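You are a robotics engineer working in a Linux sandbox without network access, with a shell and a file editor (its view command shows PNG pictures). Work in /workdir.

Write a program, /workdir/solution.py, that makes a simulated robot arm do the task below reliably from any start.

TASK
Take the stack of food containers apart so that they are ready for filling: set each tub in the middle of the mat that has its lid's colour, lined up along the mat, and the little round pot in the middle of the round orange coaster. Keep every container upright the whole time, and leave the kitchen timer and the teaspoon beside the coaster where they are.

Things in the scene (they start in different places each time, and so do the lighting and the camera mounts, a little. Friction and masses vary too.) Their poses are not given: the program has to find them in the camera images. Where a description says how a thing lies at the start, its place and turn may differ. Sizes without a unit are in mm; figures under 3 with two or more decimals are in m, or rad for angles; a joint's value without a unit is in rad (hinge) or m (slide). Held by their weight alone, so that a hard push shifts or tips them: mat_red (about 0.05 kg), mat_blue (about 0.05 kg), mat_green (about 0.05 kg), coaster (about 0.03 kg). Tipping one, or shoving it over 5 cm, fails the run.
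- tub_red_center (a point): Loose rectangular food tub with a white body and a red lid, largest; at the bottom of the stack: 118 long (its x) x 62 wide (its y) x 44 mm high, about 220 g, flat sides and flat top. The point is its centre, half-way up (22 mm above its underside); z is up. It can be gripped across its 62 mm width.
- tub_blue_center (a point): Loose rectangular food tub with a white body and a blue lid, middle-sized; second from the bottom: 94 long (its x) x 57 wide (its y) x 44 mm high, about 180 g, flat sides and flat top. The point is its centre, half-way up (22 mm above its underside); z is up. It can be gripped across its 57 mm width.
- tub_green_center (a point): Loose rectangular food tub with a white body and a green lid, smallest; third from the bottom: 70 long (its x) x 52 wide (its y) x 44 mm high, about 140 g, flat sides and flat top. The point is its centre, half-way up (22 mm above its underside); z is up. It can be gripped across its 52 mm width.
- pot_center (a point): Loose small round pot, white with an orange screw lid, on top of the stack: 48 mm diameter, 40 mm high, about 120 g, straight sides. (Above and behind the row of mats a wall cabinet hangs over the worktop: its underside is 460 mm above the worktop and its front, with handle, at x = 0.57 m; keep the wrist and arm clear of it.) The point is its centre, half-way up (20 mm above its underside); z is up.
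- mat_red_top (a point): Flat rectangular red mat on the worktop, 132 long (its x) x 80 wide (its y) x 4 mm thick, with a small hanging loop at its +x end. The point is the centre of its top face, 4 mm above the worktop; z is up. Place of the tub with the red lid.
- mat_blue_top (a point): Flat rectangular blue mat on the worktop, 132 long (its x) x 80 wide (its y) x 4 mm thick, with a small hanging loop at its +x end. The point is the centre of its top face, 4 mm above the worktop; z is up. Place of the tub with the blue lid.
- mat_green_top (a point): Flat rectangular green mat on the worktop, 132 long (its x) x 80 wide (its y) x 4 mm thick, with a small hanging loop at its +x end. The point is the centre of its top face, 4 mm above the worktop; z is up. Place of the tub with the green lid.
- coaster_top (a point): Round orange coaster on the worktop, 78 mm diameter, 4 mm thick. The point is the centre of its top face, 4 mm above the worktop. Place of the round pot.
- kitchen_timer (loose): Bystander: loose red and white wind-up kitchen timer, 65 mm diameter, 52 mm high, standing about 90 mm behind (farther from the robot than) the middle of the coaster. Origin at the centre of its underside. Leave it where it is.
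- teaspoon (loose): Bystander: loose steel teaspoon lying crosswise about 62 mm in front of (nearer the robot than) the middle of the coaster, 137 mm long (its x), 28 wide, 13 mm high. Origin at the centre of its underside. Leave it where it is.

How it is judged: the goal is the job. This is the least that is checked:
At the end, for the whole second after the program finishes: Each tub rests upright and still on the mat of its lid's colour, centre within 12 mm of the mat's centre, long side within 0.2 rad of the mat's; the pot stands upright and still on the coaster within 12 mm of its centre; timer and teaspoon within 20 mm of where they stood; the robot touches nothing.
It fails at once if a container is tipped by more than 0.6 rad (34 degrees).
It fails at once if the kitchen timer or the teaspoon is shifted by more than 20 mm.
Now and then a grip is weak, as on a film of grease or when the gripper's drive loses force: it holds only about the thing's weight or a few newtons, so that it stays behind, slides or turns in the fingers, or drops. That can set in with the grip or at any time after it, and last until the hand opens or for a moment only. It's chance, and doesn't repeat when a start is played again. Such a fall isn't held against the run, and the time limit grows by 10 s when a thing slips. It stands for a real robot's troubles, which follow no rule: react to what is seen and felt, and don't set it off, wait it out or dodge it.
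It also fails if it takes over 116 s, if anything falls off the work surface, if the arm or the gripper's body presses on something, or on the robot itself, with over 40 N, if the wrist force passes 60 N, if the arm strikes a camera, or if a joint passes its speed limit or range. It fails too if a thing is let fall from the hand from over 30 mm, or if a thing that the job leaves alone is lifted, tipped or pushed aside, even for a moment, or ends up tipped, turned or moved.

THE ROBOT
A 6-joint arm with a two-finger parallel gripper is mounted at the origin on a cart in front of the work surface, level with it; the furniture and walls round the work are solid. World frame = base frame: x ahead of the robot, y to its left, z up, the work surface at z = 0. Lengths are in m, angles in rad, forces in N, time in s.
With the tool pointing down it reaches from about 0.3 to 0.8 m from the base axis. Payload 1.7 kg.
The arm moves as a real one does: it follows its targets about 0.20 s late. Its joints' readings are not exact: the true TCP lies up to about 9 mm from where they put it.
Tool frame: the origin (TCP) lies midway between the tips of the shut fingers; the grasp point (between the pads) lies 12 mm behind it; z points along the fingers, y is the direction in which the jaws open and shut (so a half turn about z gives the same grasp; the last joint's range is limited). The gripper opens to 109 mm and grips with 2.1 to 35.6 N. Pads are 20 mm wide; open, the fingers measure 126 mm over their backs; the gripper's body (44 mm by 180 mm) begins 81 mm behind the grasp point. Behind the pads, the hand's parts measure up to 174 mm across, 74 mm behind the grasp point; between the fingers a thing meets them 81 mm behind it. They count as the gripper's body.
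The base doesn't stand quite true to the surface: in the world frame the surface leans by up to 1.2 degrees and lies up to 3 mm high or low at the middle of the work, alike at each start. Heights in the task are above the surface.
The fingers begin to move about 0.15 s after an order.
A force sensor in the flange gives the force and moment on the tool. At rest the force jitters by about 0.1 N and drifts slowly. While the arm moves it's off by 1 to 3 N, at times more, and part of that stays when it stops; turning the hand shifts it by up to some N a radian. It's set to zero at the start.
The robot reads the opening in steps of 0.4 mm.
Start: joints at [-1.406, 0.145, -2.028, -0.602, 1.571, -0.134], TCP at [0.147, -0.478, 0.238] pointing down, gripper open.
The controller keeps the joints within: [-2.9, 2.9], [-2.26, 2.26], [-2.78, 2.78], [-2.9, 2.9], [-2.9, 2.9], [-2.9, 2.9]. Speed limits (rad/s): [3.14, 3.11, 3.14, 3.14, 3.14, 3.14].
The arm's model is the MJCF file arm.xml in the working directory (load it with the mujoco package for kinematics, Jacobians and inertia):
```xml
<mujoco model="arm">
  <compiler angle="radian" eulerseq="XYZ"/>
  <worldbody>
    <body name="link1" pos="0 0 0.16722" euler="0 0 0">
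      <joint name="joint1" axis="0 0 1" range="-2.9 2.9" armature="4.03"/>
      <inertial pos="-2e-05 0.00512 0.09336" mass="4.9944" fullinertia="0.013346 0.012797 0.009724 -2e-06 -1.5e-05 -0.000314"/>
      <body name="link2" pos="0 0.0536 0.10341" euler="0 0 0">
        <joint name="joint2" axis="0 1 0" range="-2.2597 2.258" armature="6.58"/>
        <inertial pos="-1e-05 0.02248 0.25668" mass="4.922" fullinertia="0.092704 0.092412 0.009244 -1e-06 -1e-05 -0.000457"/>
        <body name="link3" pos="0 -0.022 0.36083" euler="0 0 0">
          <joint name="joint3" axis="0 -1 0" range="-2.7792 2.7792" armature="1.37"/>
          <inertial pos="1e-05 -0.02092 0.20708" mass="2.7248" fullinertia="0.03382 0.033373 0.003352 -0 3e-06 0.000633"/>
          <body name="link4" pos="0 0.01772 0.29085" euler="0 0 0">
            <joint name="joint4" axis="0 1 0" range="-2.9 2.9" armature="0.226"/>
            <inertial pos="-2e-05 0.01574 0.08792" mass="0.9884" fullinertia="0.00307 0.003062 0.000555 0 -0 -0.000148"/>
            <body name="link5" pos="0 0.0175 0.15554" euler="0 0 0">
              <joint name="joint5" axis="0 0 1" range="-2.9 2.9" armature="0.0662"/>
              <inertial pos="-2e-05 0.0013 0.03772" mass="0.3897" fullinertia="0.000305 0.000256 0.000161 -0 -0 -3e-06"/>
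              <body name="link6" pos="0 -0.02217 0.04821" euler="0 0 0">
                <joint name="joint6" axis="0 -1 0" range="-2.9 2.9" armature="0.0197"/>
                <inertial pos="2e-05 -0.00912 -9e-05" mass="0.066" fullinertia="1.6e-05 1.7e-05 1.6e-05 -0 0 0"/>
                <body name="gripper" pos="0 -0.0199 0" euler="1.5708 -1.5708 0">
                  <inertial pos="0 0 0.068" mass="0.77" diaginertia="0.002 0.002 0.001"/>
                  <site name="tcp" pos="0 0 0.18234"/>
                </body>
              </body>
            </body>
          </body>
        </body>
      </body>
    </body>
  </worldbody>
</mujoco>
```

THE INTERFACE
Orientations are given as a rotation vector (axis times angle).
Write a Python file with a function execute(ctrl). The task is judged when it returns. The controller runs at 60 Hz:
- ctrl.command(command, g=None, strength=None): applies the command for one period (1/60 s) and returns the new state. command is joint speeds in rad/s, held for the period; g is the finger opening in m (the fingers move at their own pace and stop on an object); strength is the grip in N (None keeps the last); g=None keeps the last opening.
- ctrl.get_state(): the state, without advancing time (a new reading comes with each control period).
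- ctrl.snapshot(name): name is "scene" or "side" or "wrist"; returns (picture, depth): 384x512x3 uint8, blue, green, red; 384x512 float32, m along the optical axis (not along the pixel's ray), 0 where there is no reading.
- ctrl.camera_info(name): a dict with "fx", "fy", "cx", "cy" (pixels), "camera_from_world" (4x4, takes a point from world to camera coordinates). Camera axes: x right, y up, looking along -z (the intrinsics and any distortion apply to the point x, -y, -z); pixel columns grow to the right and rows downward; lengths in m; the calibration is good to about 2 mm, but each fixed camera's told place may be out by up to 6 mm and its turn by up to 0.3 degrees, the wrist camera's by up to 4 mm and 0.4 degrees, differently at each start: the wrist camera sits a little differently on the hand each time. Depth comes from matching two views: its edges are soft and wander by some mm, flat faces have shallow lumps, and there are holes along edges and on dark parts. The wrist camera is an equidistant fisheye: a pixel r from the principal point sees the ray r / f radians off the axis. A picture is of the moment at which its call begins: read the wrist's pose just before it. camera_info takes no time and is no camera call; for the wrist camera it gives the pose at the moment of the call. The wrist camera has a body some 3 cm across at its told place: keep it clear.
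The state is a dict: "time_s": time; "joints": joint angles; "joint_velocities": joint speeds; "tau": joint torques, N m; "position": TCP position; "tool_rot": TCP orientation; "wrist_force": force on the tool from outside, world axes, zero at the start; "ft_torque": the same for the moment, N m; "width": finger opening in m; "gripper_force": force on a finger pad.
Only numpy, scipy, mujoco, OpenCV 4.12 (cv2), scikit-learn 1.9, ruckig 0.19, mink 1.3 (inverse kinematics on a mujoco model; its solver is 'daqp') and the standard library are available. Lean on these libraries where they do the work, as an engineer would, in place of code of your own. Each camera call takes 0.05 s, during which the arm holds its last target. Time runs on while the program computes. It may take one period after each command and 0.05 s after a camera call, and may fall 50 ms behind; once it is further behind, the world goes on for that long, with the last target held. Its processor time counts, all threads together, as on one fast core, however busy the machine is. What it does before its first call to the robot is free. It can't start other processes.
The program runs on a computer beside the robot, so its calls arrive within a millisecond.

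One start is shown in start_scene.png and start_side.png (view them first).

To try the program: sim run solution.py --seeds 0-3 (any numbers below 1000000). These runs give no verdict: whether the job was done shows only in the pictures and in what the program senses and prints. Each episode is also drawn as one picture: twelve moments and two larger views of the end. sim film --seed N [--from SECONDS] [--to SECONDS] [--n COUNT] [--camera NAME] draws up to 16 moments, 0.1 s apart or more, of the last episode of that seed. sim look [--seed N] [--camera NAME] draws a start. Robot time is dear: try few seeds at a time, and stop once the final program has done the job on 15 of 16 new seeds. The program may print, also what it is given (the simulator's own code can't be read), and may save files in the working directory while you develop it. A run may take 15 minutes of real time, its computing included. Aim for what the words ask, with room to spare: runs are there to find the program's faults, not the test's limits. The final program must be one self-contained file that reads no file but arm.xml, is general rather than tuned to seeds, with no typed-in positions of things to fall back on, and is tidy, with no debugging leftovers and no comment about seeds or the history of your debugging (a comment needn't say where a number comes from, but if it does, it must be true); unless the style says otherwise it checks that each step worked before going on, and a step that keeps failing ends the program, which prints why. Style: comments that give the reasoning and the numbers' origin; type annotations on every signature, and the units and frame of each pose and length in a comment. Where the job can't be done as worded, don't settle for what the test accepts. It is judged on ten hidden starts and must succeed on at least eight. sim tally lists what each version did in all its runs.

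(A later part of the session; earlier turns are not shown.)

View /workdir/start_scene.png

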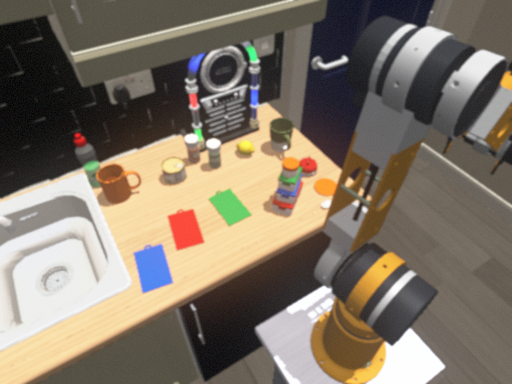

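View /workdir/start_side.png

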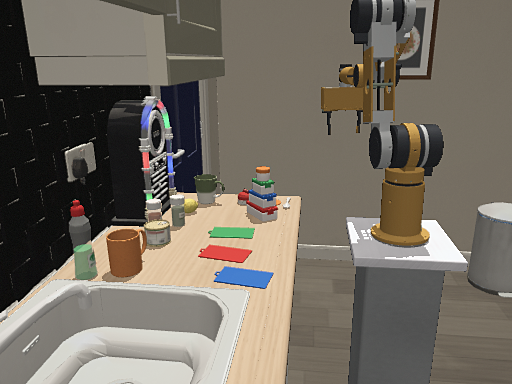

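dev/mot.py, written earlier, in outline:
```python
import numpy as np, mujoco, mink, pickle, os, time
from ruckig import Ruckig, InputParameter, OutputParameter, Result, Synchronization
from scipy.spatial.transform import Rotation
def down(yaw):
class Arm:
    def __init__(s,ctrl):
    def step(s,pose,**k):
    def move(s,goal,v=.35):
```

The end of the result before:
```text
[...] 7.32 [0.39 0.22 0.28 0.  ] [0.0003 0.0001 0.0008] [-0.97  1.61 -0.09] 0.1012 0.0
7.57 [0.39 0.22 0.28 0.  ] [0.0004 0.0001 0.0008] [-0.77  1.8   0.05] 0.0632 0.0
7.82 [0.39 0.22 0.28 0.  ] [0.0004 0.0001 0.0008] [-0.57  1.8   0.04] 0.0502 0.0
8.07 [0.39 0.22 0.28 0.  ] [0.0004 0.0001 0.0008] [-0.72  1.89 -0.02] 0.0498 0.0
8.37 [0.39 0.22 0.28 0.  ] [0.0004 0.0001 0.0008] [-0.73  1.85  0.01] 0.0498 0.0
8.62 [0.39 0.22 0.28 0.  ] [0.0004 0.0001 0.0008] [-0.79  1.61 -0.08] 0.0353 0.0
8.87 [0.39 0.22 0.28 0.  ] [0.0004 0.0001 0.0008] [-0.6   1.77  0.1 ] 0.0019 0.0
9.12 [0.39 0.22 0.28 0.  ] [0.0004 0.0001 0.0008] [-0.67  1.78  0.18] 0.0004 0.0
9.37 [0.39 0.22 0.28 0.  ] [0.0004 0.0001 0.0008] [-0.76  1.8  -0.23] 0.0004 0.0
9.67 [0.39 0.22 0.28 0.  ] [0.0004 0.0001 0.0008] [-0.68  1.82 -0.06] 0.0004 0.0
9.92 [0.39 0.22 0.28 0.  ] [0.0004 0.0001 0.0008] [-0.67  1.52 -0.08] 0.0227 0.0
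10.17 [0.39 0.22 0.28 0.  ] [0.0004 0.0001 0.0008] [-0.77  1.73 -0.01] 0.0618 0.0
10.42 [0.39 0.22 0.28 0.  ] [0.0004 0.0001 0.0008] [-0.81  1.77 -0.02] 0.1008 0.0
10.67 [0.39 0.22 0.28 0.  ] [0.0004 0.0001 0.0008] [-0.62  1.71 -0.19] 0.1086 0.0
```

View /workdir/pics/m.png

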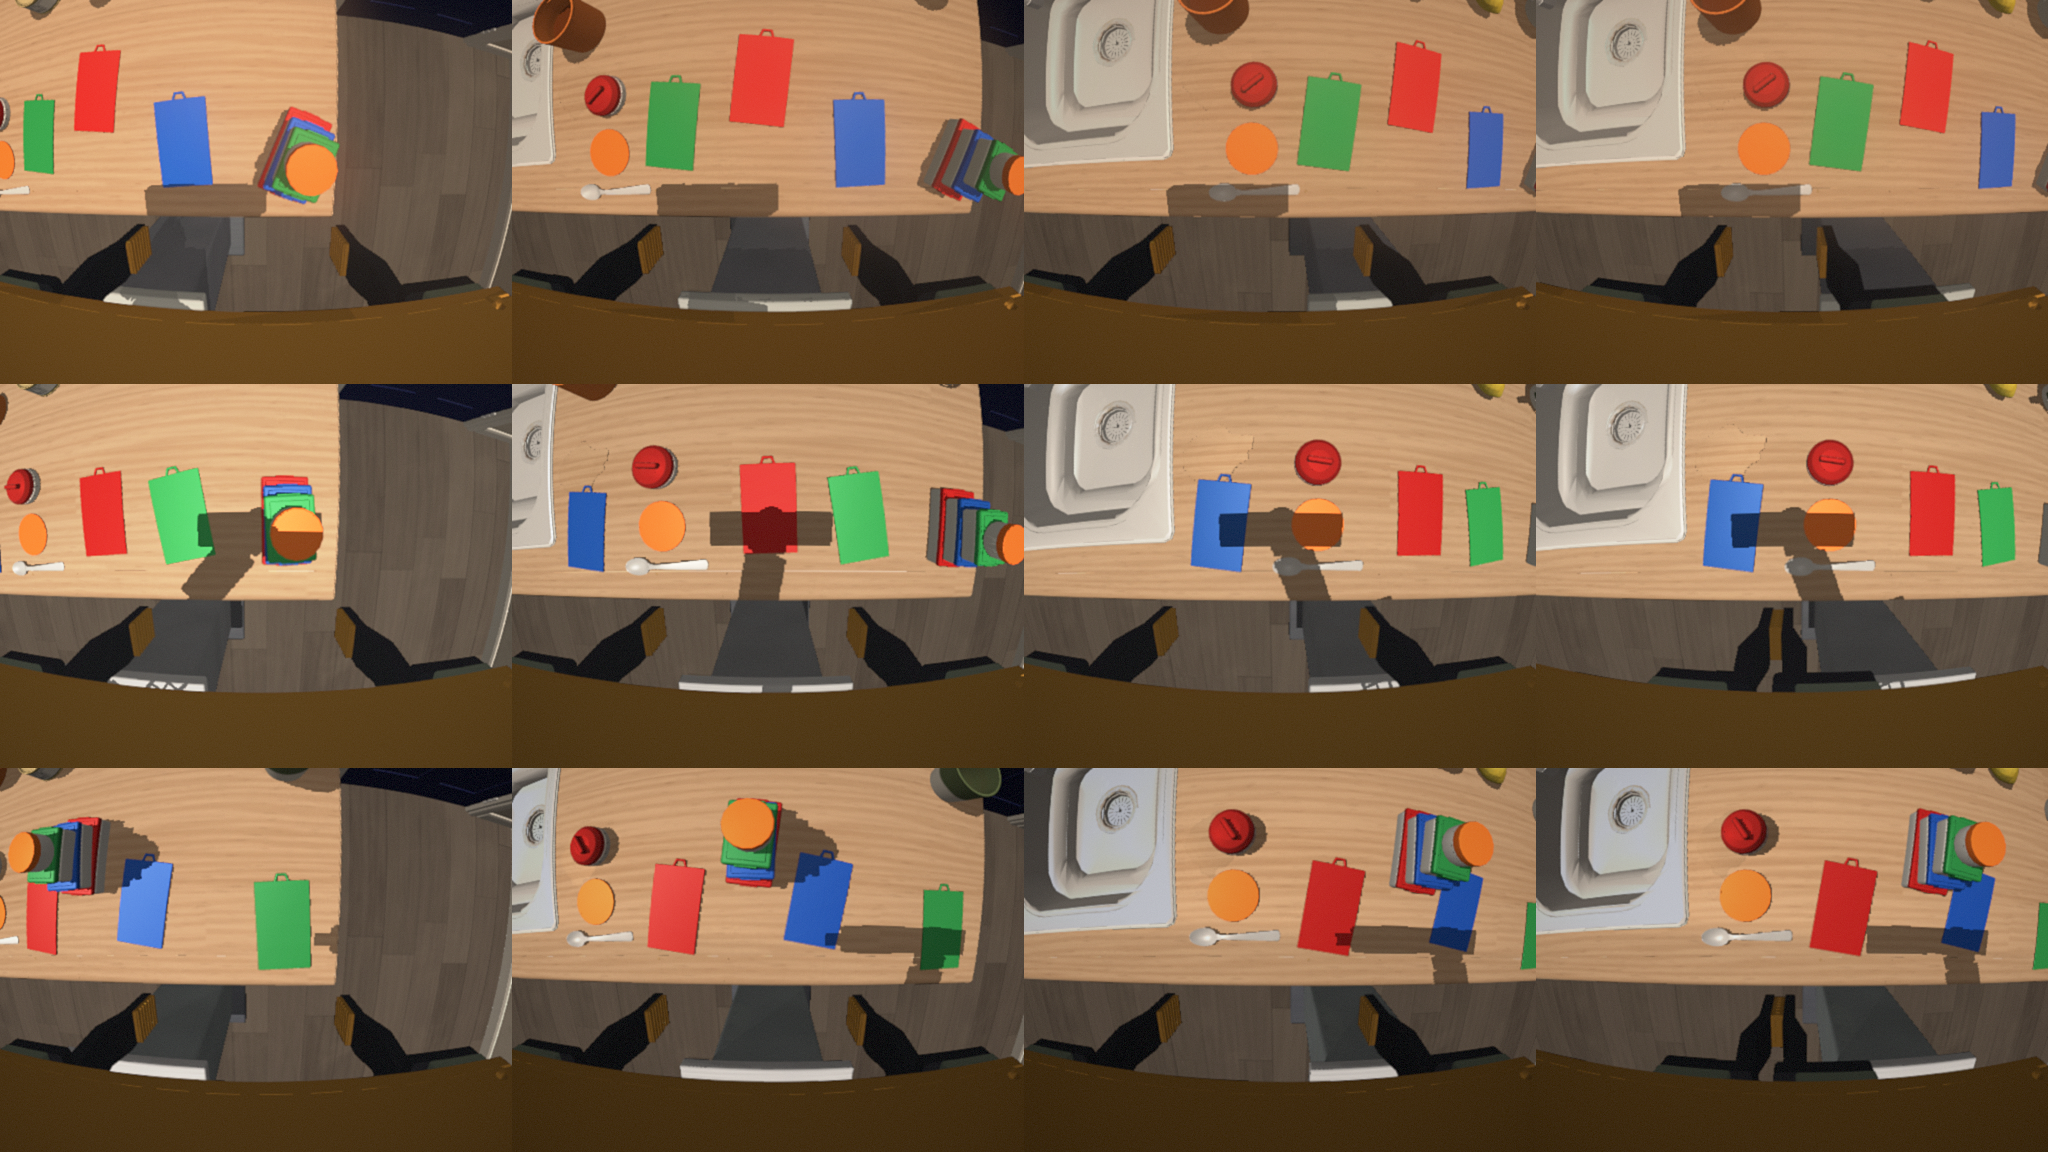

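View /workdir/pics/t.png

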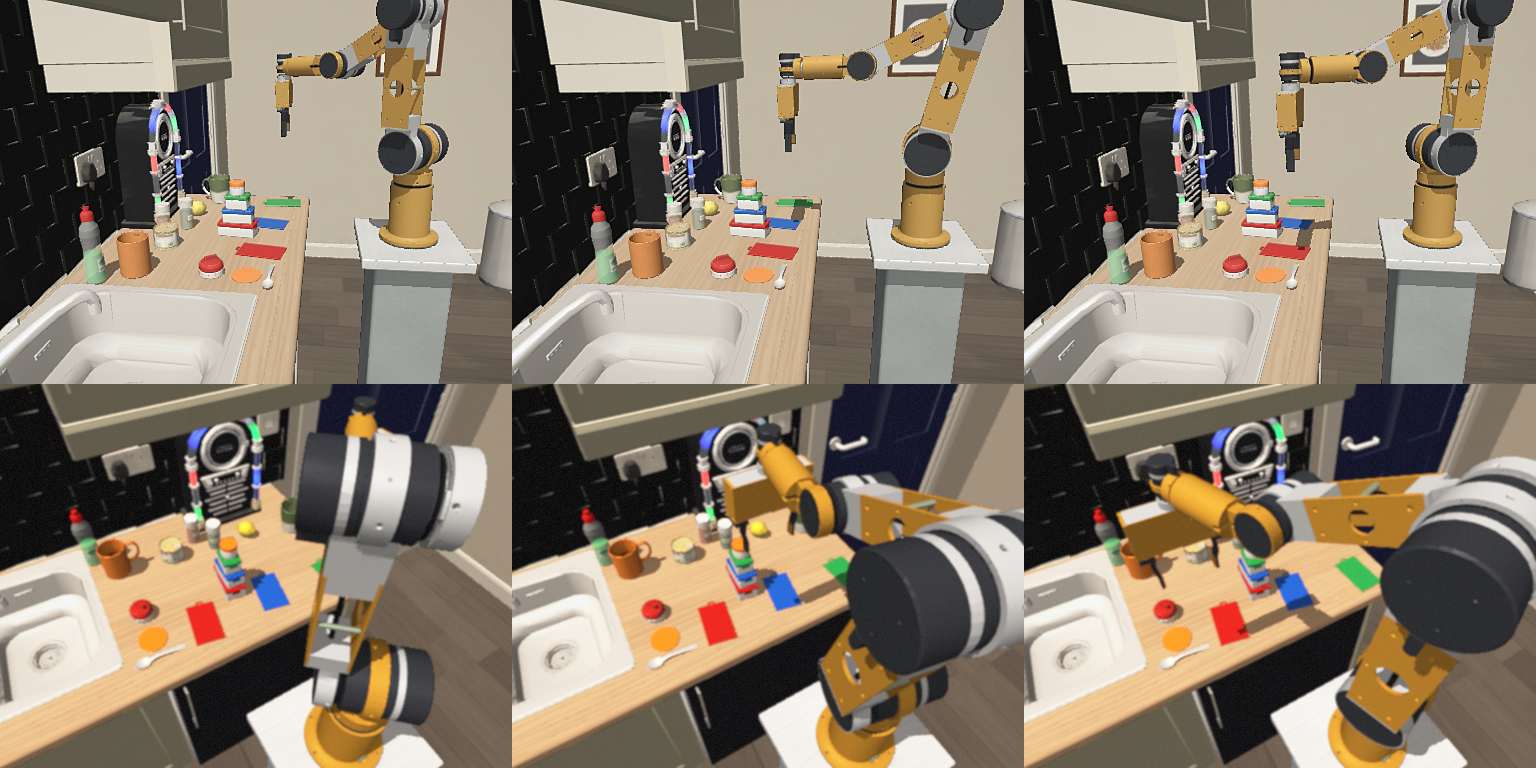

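```bash
cd /workdir; cat > dev/v2.py <<'E'
import pickle,numpy as np,cv2,sys
sys.path.insert(0,'dev')
np.set_printoptions(precision=4,suppress=True,linewidth=200)
def cloud(n,dp,info):
    T=np.linalg.inv(info['camera_from_world']); v,u=np.mgrid[:384,:512]
    x=(u-info['cx'])/info['fx'];y=(v-info['cy'])/info['fy']
    if n=='wrist':
        r=np.hypot(x,y)+1e-9;k=np.tan(r)/r;x=x*k;y=y*k
    return np.stack([x*dp,-y*dp,-dp],-1)@T[:3,:3].T+T[:3,3]
rows=[]
for k in (1,2,3):
    sh,log=pickle.load(open(f'data/p1_{k}.pkl','rb'))
    row=[]
    for n,im,dp,info,st in [s for s in sh if s[0]=='wrist'][:3]:
        P=cloud(n,dp,info); ok=(dp>0)&(abs(P[...,2])<.02)&(P[...,0]>.33)&(abs(P[...,1])<.35)
        p=P[ok]
        for it in range(3):
            A=np.c_[p[:,0]-.45,p[:,1],np.ones(len(p))];c=np.linalg.lstsq(A,p[:,2],rcond=None)[0];r=p[:,2]-A@c;p=p[abs(r)<2*r.std()]
        print(k,c,r.std())
        h=P[...,2]-(c[0]*(P[...,0]-.45)+c[1]*P[...,1]+c[2])
        row.append(cv2.applyColorMap(((np.clip(h,-.006,1)+.006)/.022%1*255).astype('uint8'),cv2.COLORMAP_TURBO))
        hsv=cv2.cvtColor(im,cv2.COLOR_BGR2HSV)
    rows.append(np.hstack(row))
    for n,im,dp,info,st in sh[2:11]:
        if n!='wrist':
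            P=cloud(n,dp,info)-st['position']; p=P[(dp>0)&(np.hypot(P[...,0],P[...,1])<.07)&(P[...,2]>.19)&(P[...,2]<.35)]
            if len(p): print(n,len(p),np.percentile(p,99.5,axis=0))
            P=cloud(n,dp,info);p=P[(dp>0)&(P[...,2]>.43)&(P[...,2]<.8)&(P[...,0]>.5)&(P[...,0]<.7)&(abs(P[...,1])<.4)]
            print('   cab',np.percentile(p,[.5,5],axis=0).ravel())
cv2.imwrite('pics/m.png',np.vstack(rows))
from mot import *
class C:
    def get_state(s): return dict(joints=np.array([-1.406, 0.145, -2.028, -0.602, 1.571, -0.134]),position=np.array([.147,-.478,.238]),tool_rot=np.array([-2.526,1.865,0]))
    def command(s,v,**k): return {}
a=Arm(C())
t=time.time()
for g in ([.39,0,.28,0],[.33,0,.28,0],[.33,0,.1,0],[.3,0,.1,0],[.36,0,.02,0],[.40,0,.02,0],[.4,.3,.02,1.5],[.4,-.3,.02,-1.5],[.4,-.3,.02,1.5],[.4,.3,.02,-1.5]):
    a.move(g);print(g,a.q)
print((time.time()-t)/len(a.log))
E
python dev/v2.py; python -c "
import pickle,cv2,numpy as np
sh,log=pickle.load(open('data/p1_3.pkl','rb'))
w=[s for s in sh if s[0]=='wrist'];s=[s for s in sh if s[0]=='side']
sh2,log=pickle.load(open('data/p1_1.pkl','rb'));w2=[s for s in sh2 if s[0]=='wrist']
f=lambda a:cv2.resize(a,(600,600),interpolation=cv2.INTER_CUBIC)
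cv2.imwrite('pics/t.png',np.vstack([np.hstack([f(w[1][1][10:130,180:300]),f(w[2][1][20:140,360:480]),f(s[2][1][170:250,195:275])]),np.hstack([f(w2[0][1][95:215,240:360]),f(w2[1][1][100:220,392:512]),f(s[2][1][40:160,240:360])])]))"
```

View /workdir/pics/m.png

View /workdir/pics/t.png

```text
1 [ 0.0266 -0.01    0.0085] 0.0011194668512244923
1 [ 0.0279 -0.0033  0.0095] 0.0012860041878400843
1 [0.0253 0.0029 0.0079] 0.001396902770461301
side 282 [0.022  0.0623 0.2585]
   cab [ 0.5725 -0.313   0.4685  0.5801 -0.2241  0.4793]
scene 548 [0.0413 0.0584 0.2566]
   cab [ 0.5794 -0.3092  0.4512  0.5818 -0.2113  0.472 ]
side 571 [0.0197 0.0397 0.2552]
   cab [ 0.5718 -0.3011  0.4699  0.58   -0.219   0.48  ]
scene 897 [0.0407 0.0397 0.2576]
   cab [ 0.5795 -0.3084  0.454   0.5821 -0.2114  0.472 ]
side 940 [0.0196 0.0224 0.2575]
   cab [ 0.5712 -0.3036  0.4694  0.5801 -0.219   0.4794]
scene 1502 [0.0379 0.021  0.2585]
   cab [ 0.5798 -0.3076  0.4543  0.5821 -0.2111  0.4723]
2 [ 0.0271 -0.009   0.0101] 0.001007514289712888
2 [ 0.0269 -0.0016  0.0109] 0.0012398730369780906
2 [0.0236 0.0052 0.0089] 0.0013666384322323923
side 269 [0.0205 0.0634 0.2655]
   cab [ 0.576  -0.3017  0.4742  0.5803 -0.222   0.4852]
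scene 504 [0.0303 0.0595 0.263 ]
   cab [ 0.5762 -0.3044  0.454   0.5781 -0.2148  0.4764]
side 619 [0.0211 0.0433 0.2622]
   cab [ 0.5746 -0.2966  0.4747  0.5803 -0.2153  0.4853]
scene 921 [0.0415 0.041  0.2633]
   cab [ 0.5759 -0.3003  0.4553  0.5779 -0.2131  0.4765]
side 1078 [0.0249 0.0267 0.2647]
   cab [ 0.5707 -0.3034  0.4746  0.5798 -0.218   0.4853]
scene 1395 [0.0462 0.023  0.2625]
   cab [ 0.5758 -0.3004  0.4566  0.5778 -0.2127  0.4767]
3 [ 0.0273 -0.0156  0.0055] 0.0012729317152972877
3 [ 0.0289 -0.0085  0.0075] 0.0012260509271025477
3 [ 0.0272 -0.0019  0.0068] 0.0012304700815026909
side 173 [0.0219 0.0668 0.2436]
   cab [ 0.5722 -0.3013  0.4659  0.5835 -0.218   0.4761]
scene 472 [0.0346 0.0599 0.2543]
   cab [ 0.5757 -0.3033  0.4537  0.5783 -0.2054  0.4702]
side 528 [0.0256 0.0472 0.2509]
   cab [ 0.5745 -0.3138  0.4644  0.5838 -0.2168  0.4754]
scene 890 [0.0446 0.0401 0.2568]
   cab [ 0.5759 -0.3036  0.4498  0.5783 -0.2055  0.4697]
side 958 [0.0269 0.029  0.25  ]
   cab [ 0.5714 -0.3066  0.4656  0.5831 -0.2165  0.4756]
scene 1338 [0.0487 0.0237 0.2574]
   cab [ 0.575  -0.3041  0.4469  0.5782 -0.208   0.4698]
[0.39, 0, 0.28, 0] [-0.1722 -0.2405 -2.224  -0.4127  1.5708 -0.1722]
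[0.33, 0, 0.28, 0] [-0.2039 -0.4494 -2.3392 -0.319   1.5708 -0.2039]
[0.33, 0, 0.1, 0] [-0.2039  0.303  -2.7982 -1.5304  1.5708 -0.2039]
[0.3, 0, 0.1, 0] [-0.2246  0.3075 -2.9046 -1.6413  1.5708 -0.2246]
[0.36, 0, 0.02, 0] [-0.1867  0.8495 -2.7211 -1.9997  1.5708 -0.1867]
[0.4, 0, 0.02, 0] [-0.1678  0.774  -2.581  -1.7842  1.5708 -0.1678]
[0.4, 0.3, 0.02, 1.5] [ 0.5095  0.7605 -2.2325 -1.4222  1.5708 -0.9905]
[0.4, -0.3, 0.02, -1.5] [-0.7775  0.7605 -2.2325 -1.4222  1.5708  0.7225]
[0.4, -0.3, 0.02, 1.5] [-0.7775  0.7605 -2.2325 -1.4222  1.5708 -2.2775]
[0.4, 0.3, 0.02, -1.5] [ 0.5095  0.7605 -2.2325 -1.4222  1.5708  2.0095]
0.00020741769091575933
```

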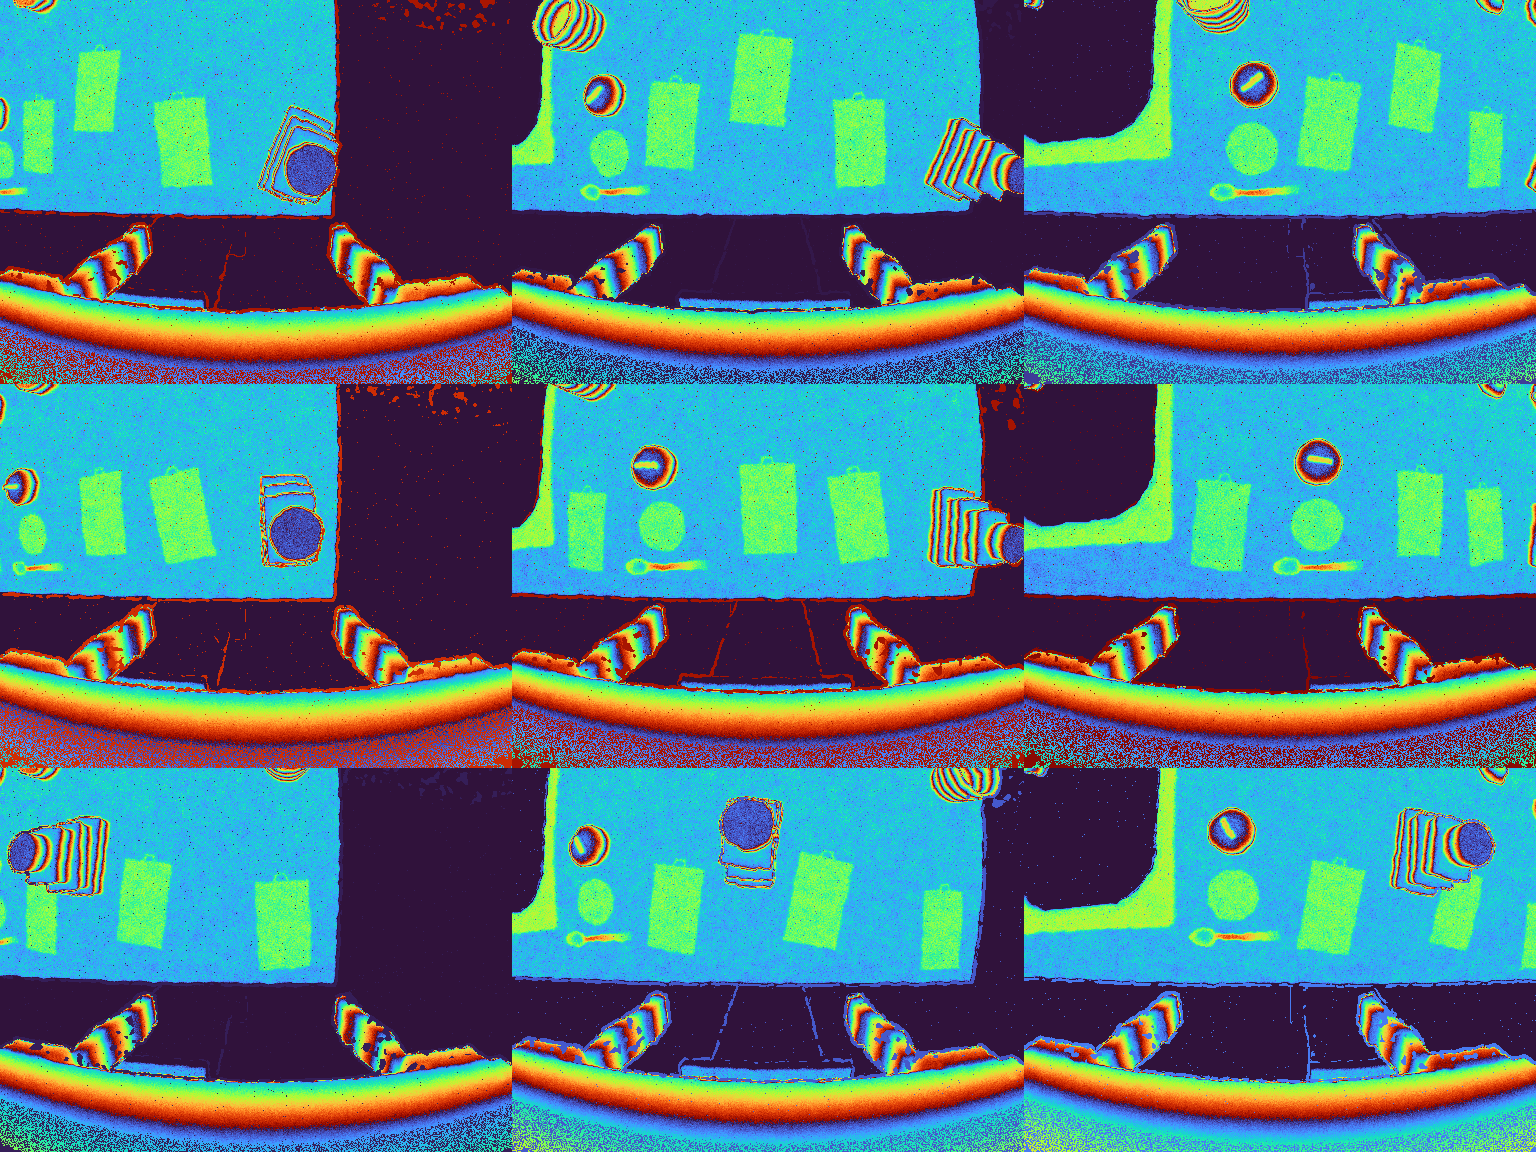

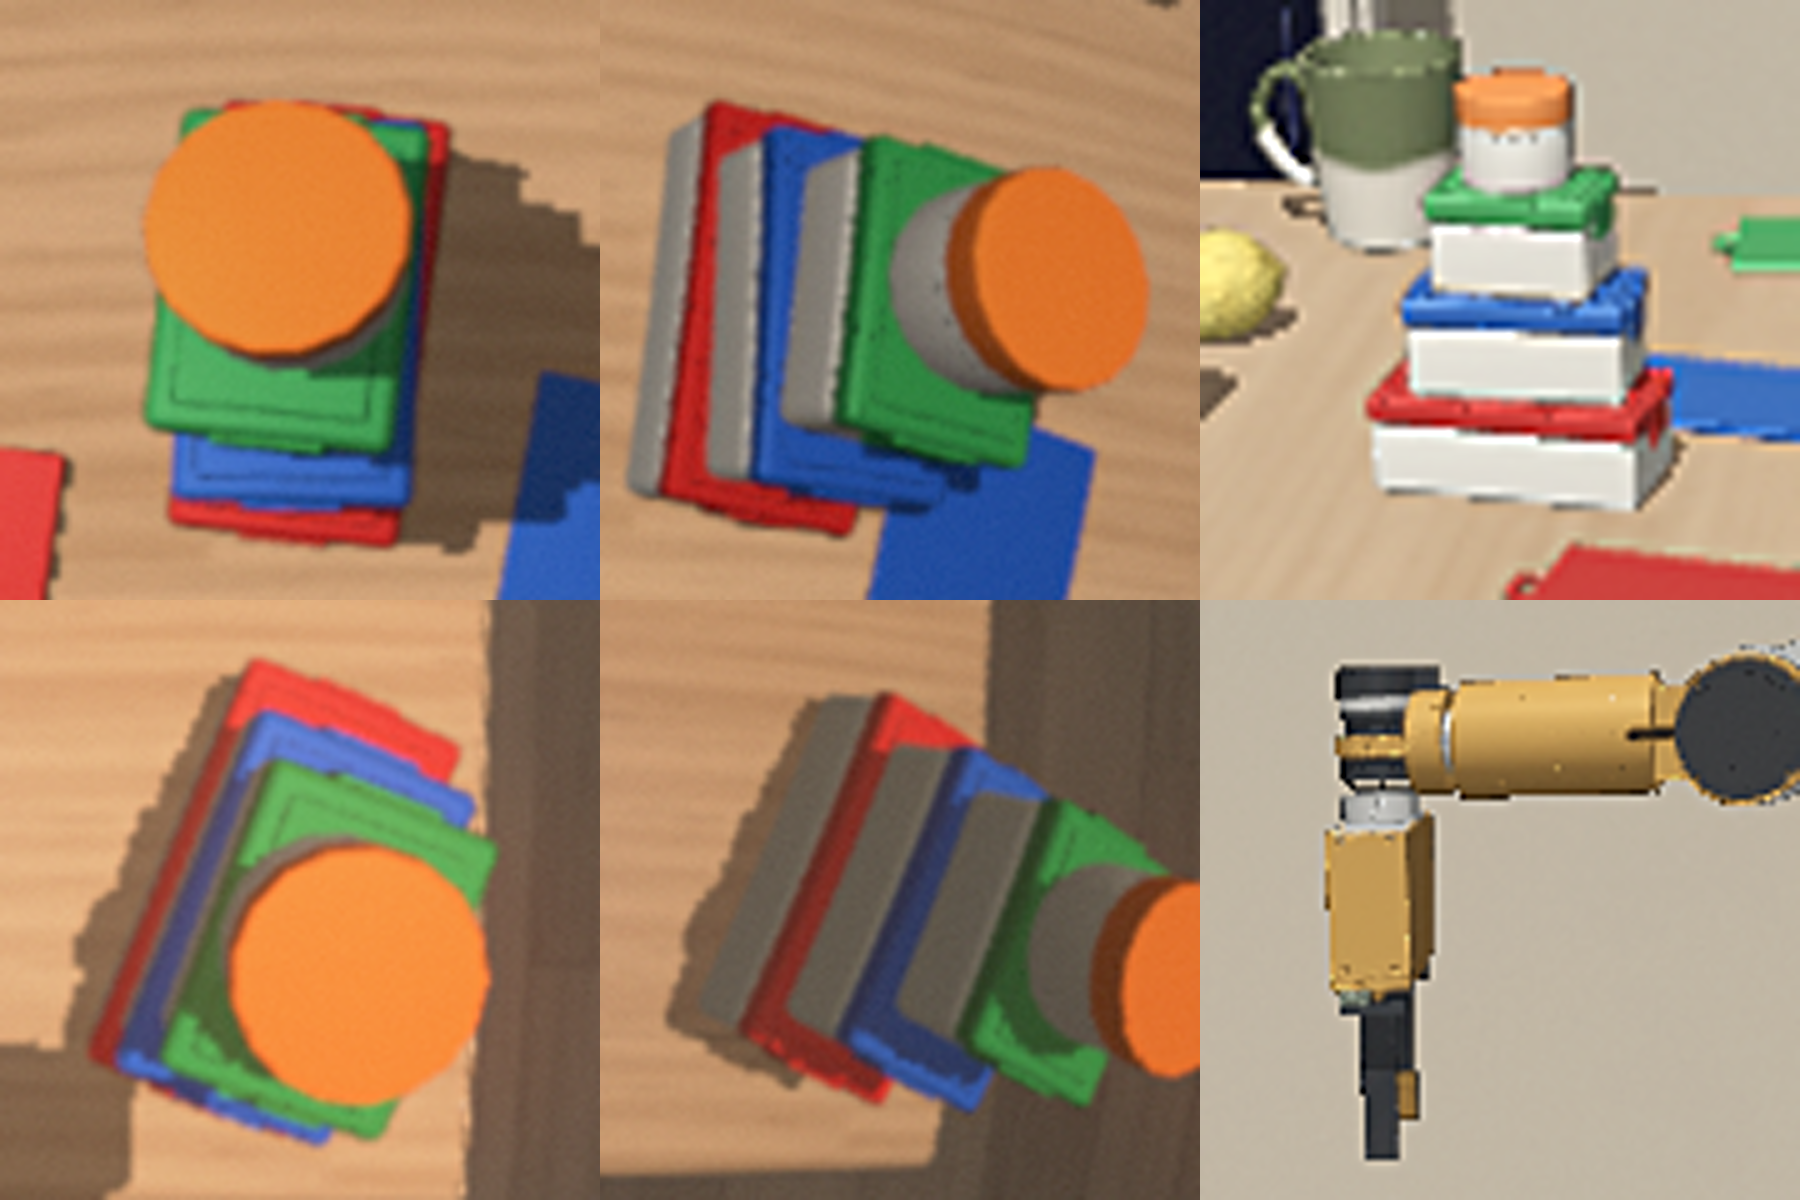

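```bash
cd /workdir; cat > dev/v3.py <<'E'
import pickle,numpy as np,cv2,sys
from scipy.spatial.transform import Rotation as R
exec(open('dev/v2.py').read().split('rows=[]')[0])
for k in (1,3):
  sh,log=pickle.load(open(f'data/p1_{k}.pkl','rb'))
  w=[s for s in sh if s[0]=='wrist']
  for n,im,dp,info,st in w[2:4]:
    P=(cloud(n,dp,info)-st['position'])@R.from_rotvec(st['tool_rot']).as_matrix()
    g=cv2.dilate(dp,np.ones((3,3)))-cv2.erode(dp,np.ones((3,3)))
    p=P[(dp>0)&(dp<.22)&(g<.008)]
    print('w',st['width'])
    for z in np.arange(0.01,-.11,-.01):
        q=p[(p[:,2]<z)&(p[:,2]>z-.01)]
        if len(q)>5: print(round(z,3),len(q),'x',np.percentile(q[:,0],[1,99]),'y+',np.percentile(q[q[:,1]>0,1],[1,99]) if (q[:,1]>0).any() else 0,'y-',np.percentile(q[q[:,1]<0,1],[1,99]) if (q[:,1]<0).any() else 0)
rows=[]
for k in (1,2,3):
  sh,log=pickle.load(open(f'data/p1_{k}.pkl','rb'))
  im=[s for s in sh if s[0]=='wrist'][2][1]
  hsv=cv2.cvtColor(im,cv2.COLOR_BGR2HSV)
  h=cv2.calcHist([hsv[:210]],[0,1],None,[180,256],[0,180,0,256])
  rows.append(np.hstack([cv2.applyColorMap(hsv[...,1],cv2.COLORMAP_TURBO),cv2.resize(cv2.applyColorMap((np.log1p(np.roll(h,20,0))*35).clip(0,255).astype('uint8'),cv2.COLORMAP_TURBO),(512,360),interpolation=0)[np.minimum(np.arange(384),359)]]))
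cv2.imwrite('pics/m.png',np.vstack(rows))
E
python dev/v3.py; for s in $(seq 10 29); do sim look --seed $s >/dev/null; done; python -c "
import cv2,numpy as np
ims=[cv2.imread(f'pics/look_{i}.png')[100:320,60:420] for i in range(10,30)]
cv2.imwrite('pics/t.png',np.vstack([np.hstack(ims[i:i+5]) for i in range(0,20,5)]))"
```

View /workdir/pics/m.png

View /workdir/pics/t.png

```text
w 0.108624
0.0 88 x [-0.0069  0.0086] y+ [0.0505 0.0564] y- [-0.0624 -0.0571]
-0.01 402 x [-0.0072  0.0089] y+ [0.05   0.0568] y- [-0.0624 -0.0568]
-0.02 541 x [-0.0084  0.0089] y+ [0.0504 0.0571] y- [-0.062  -0.0567]
-0.03 764 x [-0.0088  0.0087] y+ [0.0508 0.0576] y- [-0.0645 -0.0574]
-0.04 651 x [-0.009   0.0088] y+ [0.0542 0.0602] y- [-0.0667 -0.06  ]
-0.05 589 x [-0.0089  0.0089] y+ [0.056  0.0629] y- [-0.0677 -0.0627]
-0.06 526 x [-0.0062  0.009 ] y+ [0.0558 0.0621] y- [-0.0673 -0.0621]
-0.07 402 x [-0.0004  0.0091] y+ [0.0546 0.0584] y- [-0.0673 -0.0607]
-0.08 335 x [0.0069 0.0181] y+ [0.0535 0.0805] y- [-0.0861 -0.06  ]
-0.09 1380 x [0.0142 0.019 ] y+ [0.0534 0.0807] y- [-0.0858 -0.0589]
-0.1 8816 x [0.0193 0.0214] y+ [0.0007 0.0828] y- [-0.0732 -0.0004]
w 0.049847999999999996
0.0 39 x [-0.0033  0.0086] y+ [0.023  0.0278] y- [-0.0335 -0.0281]
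-0.01 245 x [-0.0065  0.009 ] y+ [0.0219 0.028 ] y- [-0.0341 -0.0276]
-0.02 378 x [-0.0075  0.0086] y+ [0.0213 0.028 ] y- [-0.034  -0.0278]
-0.03 555 x [-0.0087  0.0085] y+ [0.0214 0.0281] y- [-0.0354 -0.0283]
-0.04 657 x [-0.0086  0.0089] y+ [0.0251 0.032 ] y- [-0.0386 -0.031 ]
-0.05 545 x [-0.0088  0.009 ] y+ [0.0273 0.0342] y- [-0.0402 -0.0337]
-0.06 374 x [-0.0058  0.0092] y+ [0.0273 0.0334] y- [-0.0398 -0.0331]
-0.07 264 x [0.0001 0.0091] y+ [0.0262 0.0326] y- [-0.0363 -0.0318]
-0.08 399 x [0.0071 0.0181] y+ [0.0246 0.052 ] y- [-0.0578 -0.0307]
-0.09 1641 x [0.0149 0.0191] y+ [0.0248 0.0525] y- [-0.0583 -0.0305]
-0.1 8895 x [0.0194 0.0214] y+ [0.0007 0.0821] y- [-0.0719 -0.0005]
w 0.108624
0.0 139 x [-0.0086  0.0073] y+ [0.0539 0.0593] y- [-0.0581 -0.0536]
-0.01 433 x [-0.0092  0.0073] y+ [0.054  0.0606] y- [-0.0597 -0.0536]
-0.02 700 x [-0.0102  0.0074] y+ [0.0538 0.0603] y- [-0.0599 -0.0535]
-0.03 356 x [-0.01    0.0074] y+ [0.0551 0.0622] y- [-0.0612 -0.055 ]
-0.04 745 x [-0.0107  0.0073] y+ [0.0576 0.0645] y- [-0.0649 -0.0574]
-0.05 629 x [-0.0102  0.0075] y+ [0.0596 0.0655] y- [-0.0648 -0.0597]
-0.06 633 x [-0.0069  0.0075] y+ [0.0591 0.0656] y- [-0.0652 -0.0588]
-0.07 354 x [-0.0006  0.0078] y+ [0.0576 0.0639] y- [-0.0651 -0.0581]
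-0.08 404 x [0.0062 0.0167] y+ [0.0565 0.0845] y- [-0.0844 -0.0571]
-0.09 1128 x [0.0132 0.0186] y+ [0.0544 0.0839] y- [-0.0838 -0.0524]
-0.1 10224 x [0.0178 0.02  ] y+ [0.0006 0.0849] y- [-0.0748 -0.0005]
w 0.049847999999999996
0.0 83 x [-0.0056  0.0073] y+ [0.0252 0.0305] y- [-0.0312 -0.0245]
-0.01 211 x [-0.0071  0.0072] y+ [0.0246 0.0322] y- [-0.0269 -0.0245]
-0.02 546 x [-0.01    0.0072] y+ [0.0248 0.0318] y- [-0.0319 -0.0248]
-0.03 448 x [-0.0094  0.0073] y+ [0.0263 0.0336] y- [-0.0329 -0.0262]
-0.04 499 x [-0.0096  0.0073] y+ [0.0283 0.0365] y- [-0.0361 -0.0283]
-0.05 491 x [-0.0095  0.0074] y+ [0.0305 0.0371] y- [-0.0367 -0.0308]
-0.06 415 x [-0.0062  0.0077] y+ [0.0306 0.0363] y- [-0.036  -0.0293]
-0.07 170 x [0.0004 0.008 ] y+ [0.0287 0.0355] y- [-0.0358 -0.0286]
-0.08 556 x [0.0064 0.0166] y+ [0.0277 0.0539] y- [-0.0552 -0.0277]
-0.09 1649 x [0.0131 0.0184] y+ [0.0277 0.0552] y- [-0.0555 -0.0222]
-0.1 10226 x [0.0178 0.02  ] y+ [0.0006 0.0846] y- [-0.0742 -0.0005]
[ WARN:0@0.178] global loadsave.cpp:275 findDecoder imread_('pics/look_27.png'): can't open/read file: check file path/integrity
Traceback (most recent call last):
  File "<string>", line 3, in <module>
    ims=[cv2.imread(f'pics/look_{i}.png')[100:320,60:420] for i in range(10,30)]
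         ~~~~~~~~~~~~~~~~~~~~~~~~~~~~~~~~^^^^^^^^^^^^^^^^
TypeError: 'NoneType' object is not subscriptable
```

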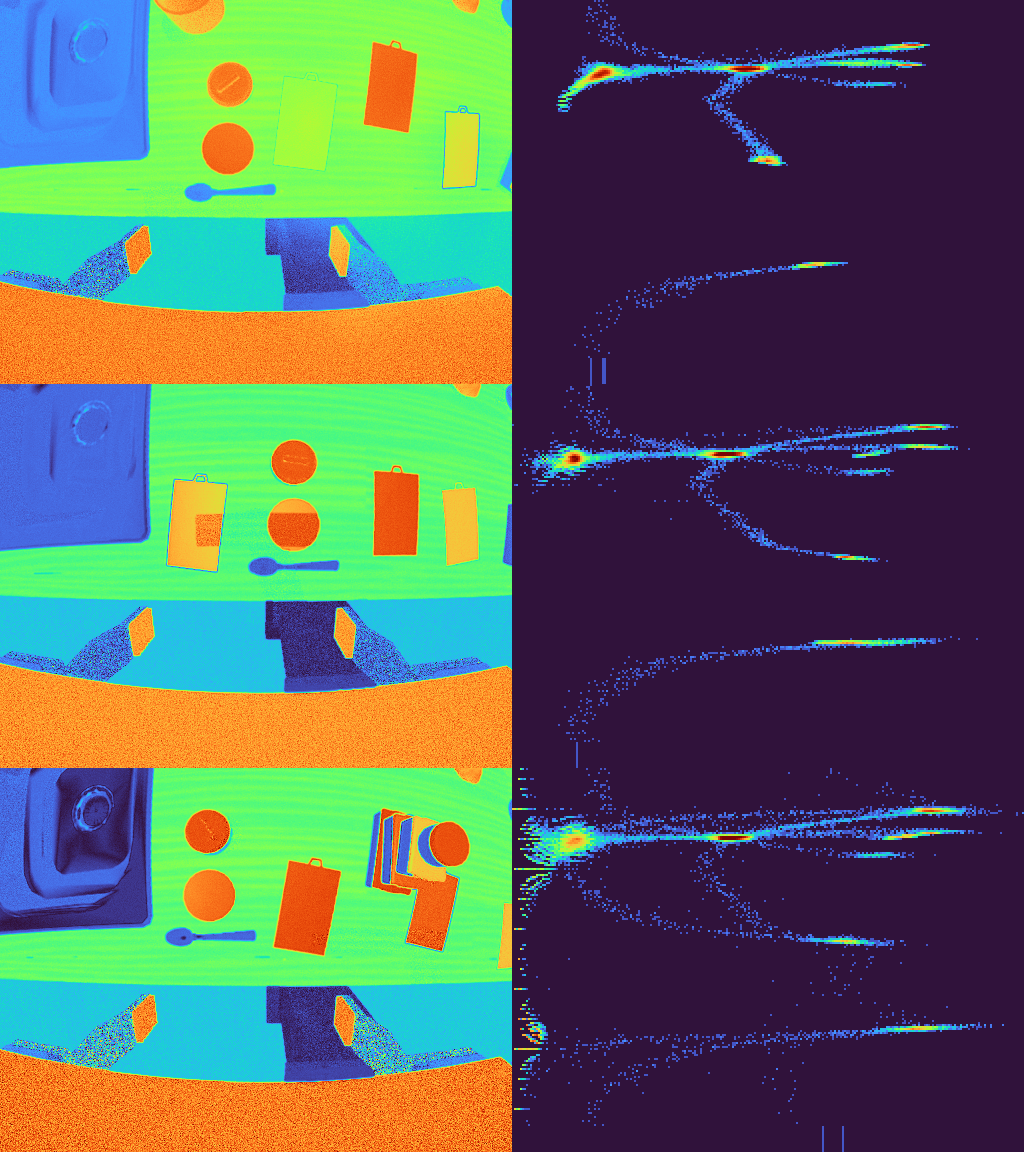

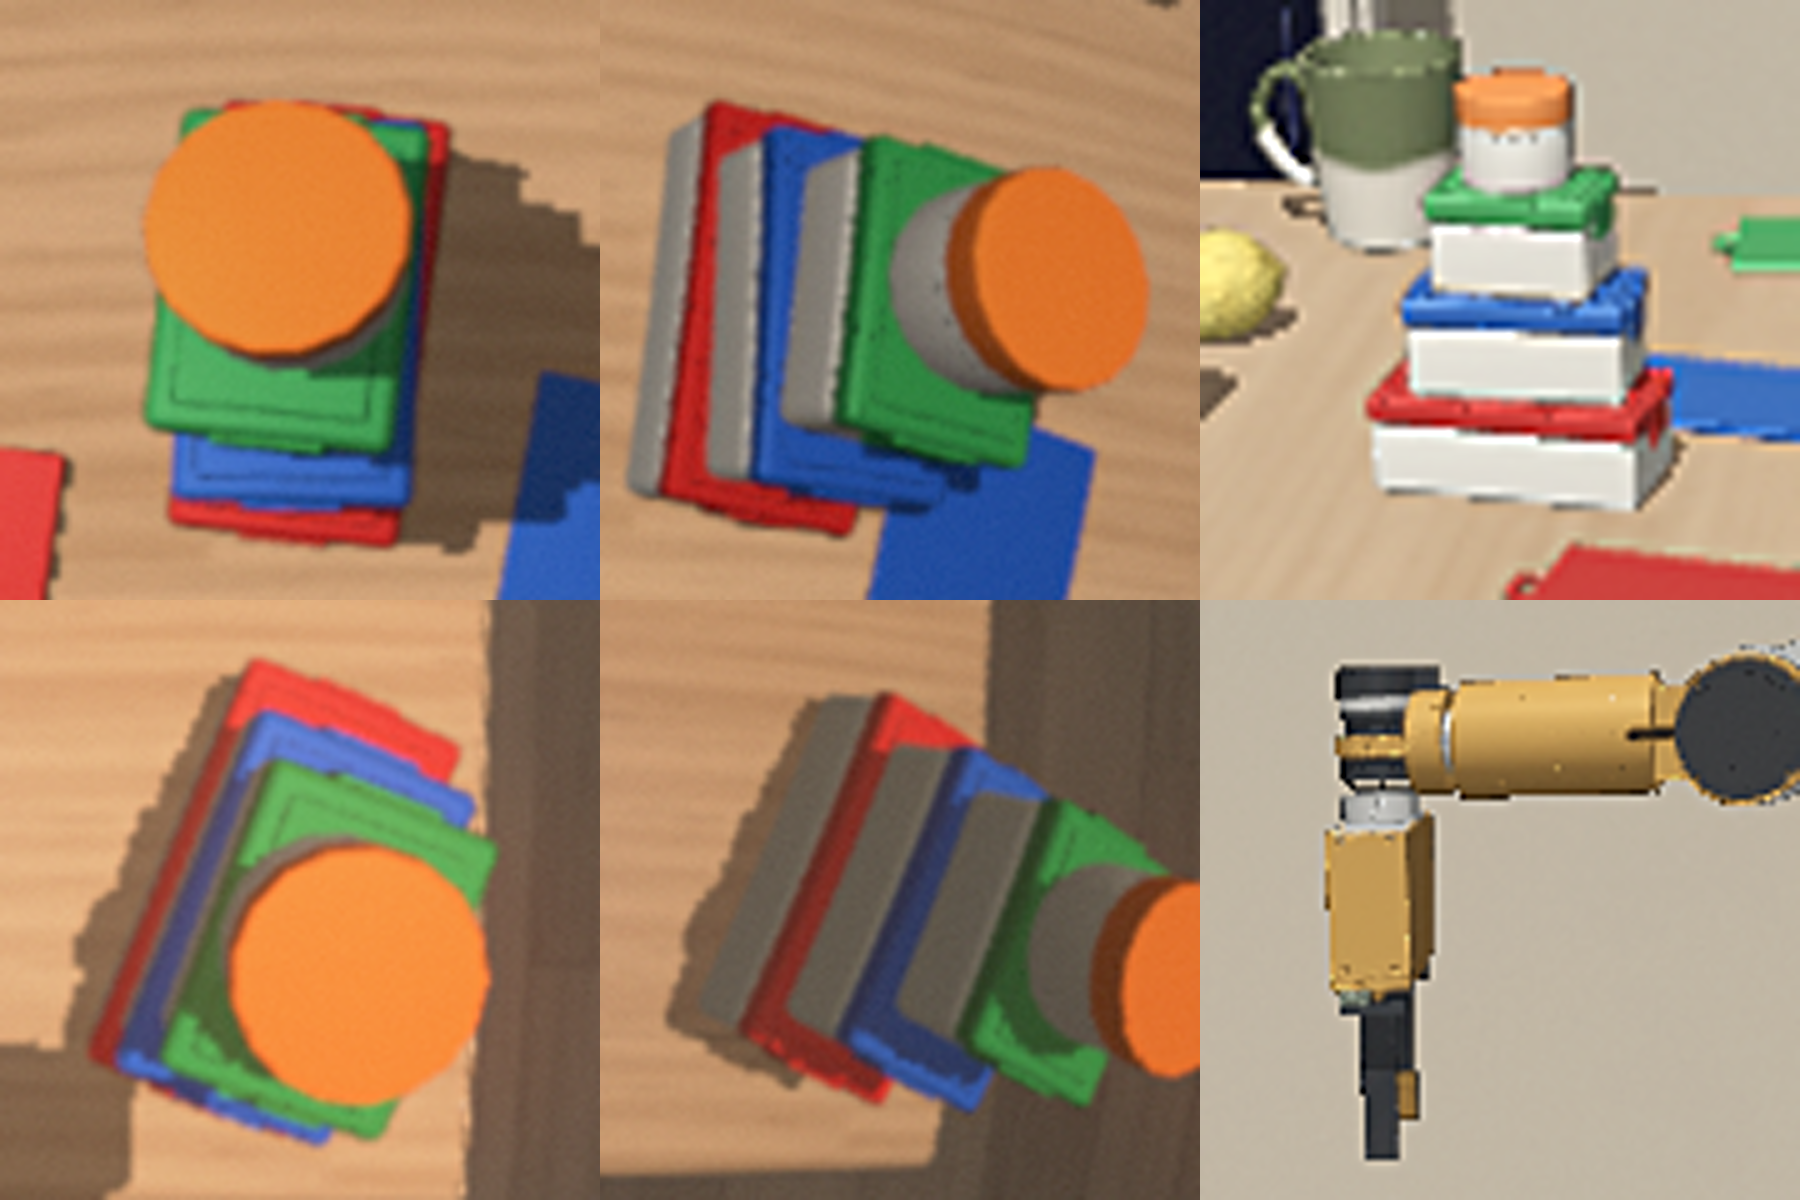

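```bash
cd /workdir; ls pics | grep look | tr '\n' ' '; sim look --seed 27; python -c "
import cv2,numpy as np
ims=[cv2.imread(f'pics/look_{i}.png')[100:320,60:420] for i in range(10,26)]
cv2.imwrite('pics/t.png',np.vstack([np.hstack(ims[i:i+4]) for i in range(0,16,4)]))"
```

View /workdir/pics/t.png

```text
look_1.png look_10.png look_11.png look_12.png look_13.png look_14.png look_15.png look_16.png look_17.png look_18.png look_19.png look_2.png look_20.png look_21.png look_22.png look_23.png look_24.png look_25.png look_26.png look_3.png look_4.png look_5.png look_6.png look_7.png look_8.png look_9.png picture: /workdir/pics/look_27.png
```

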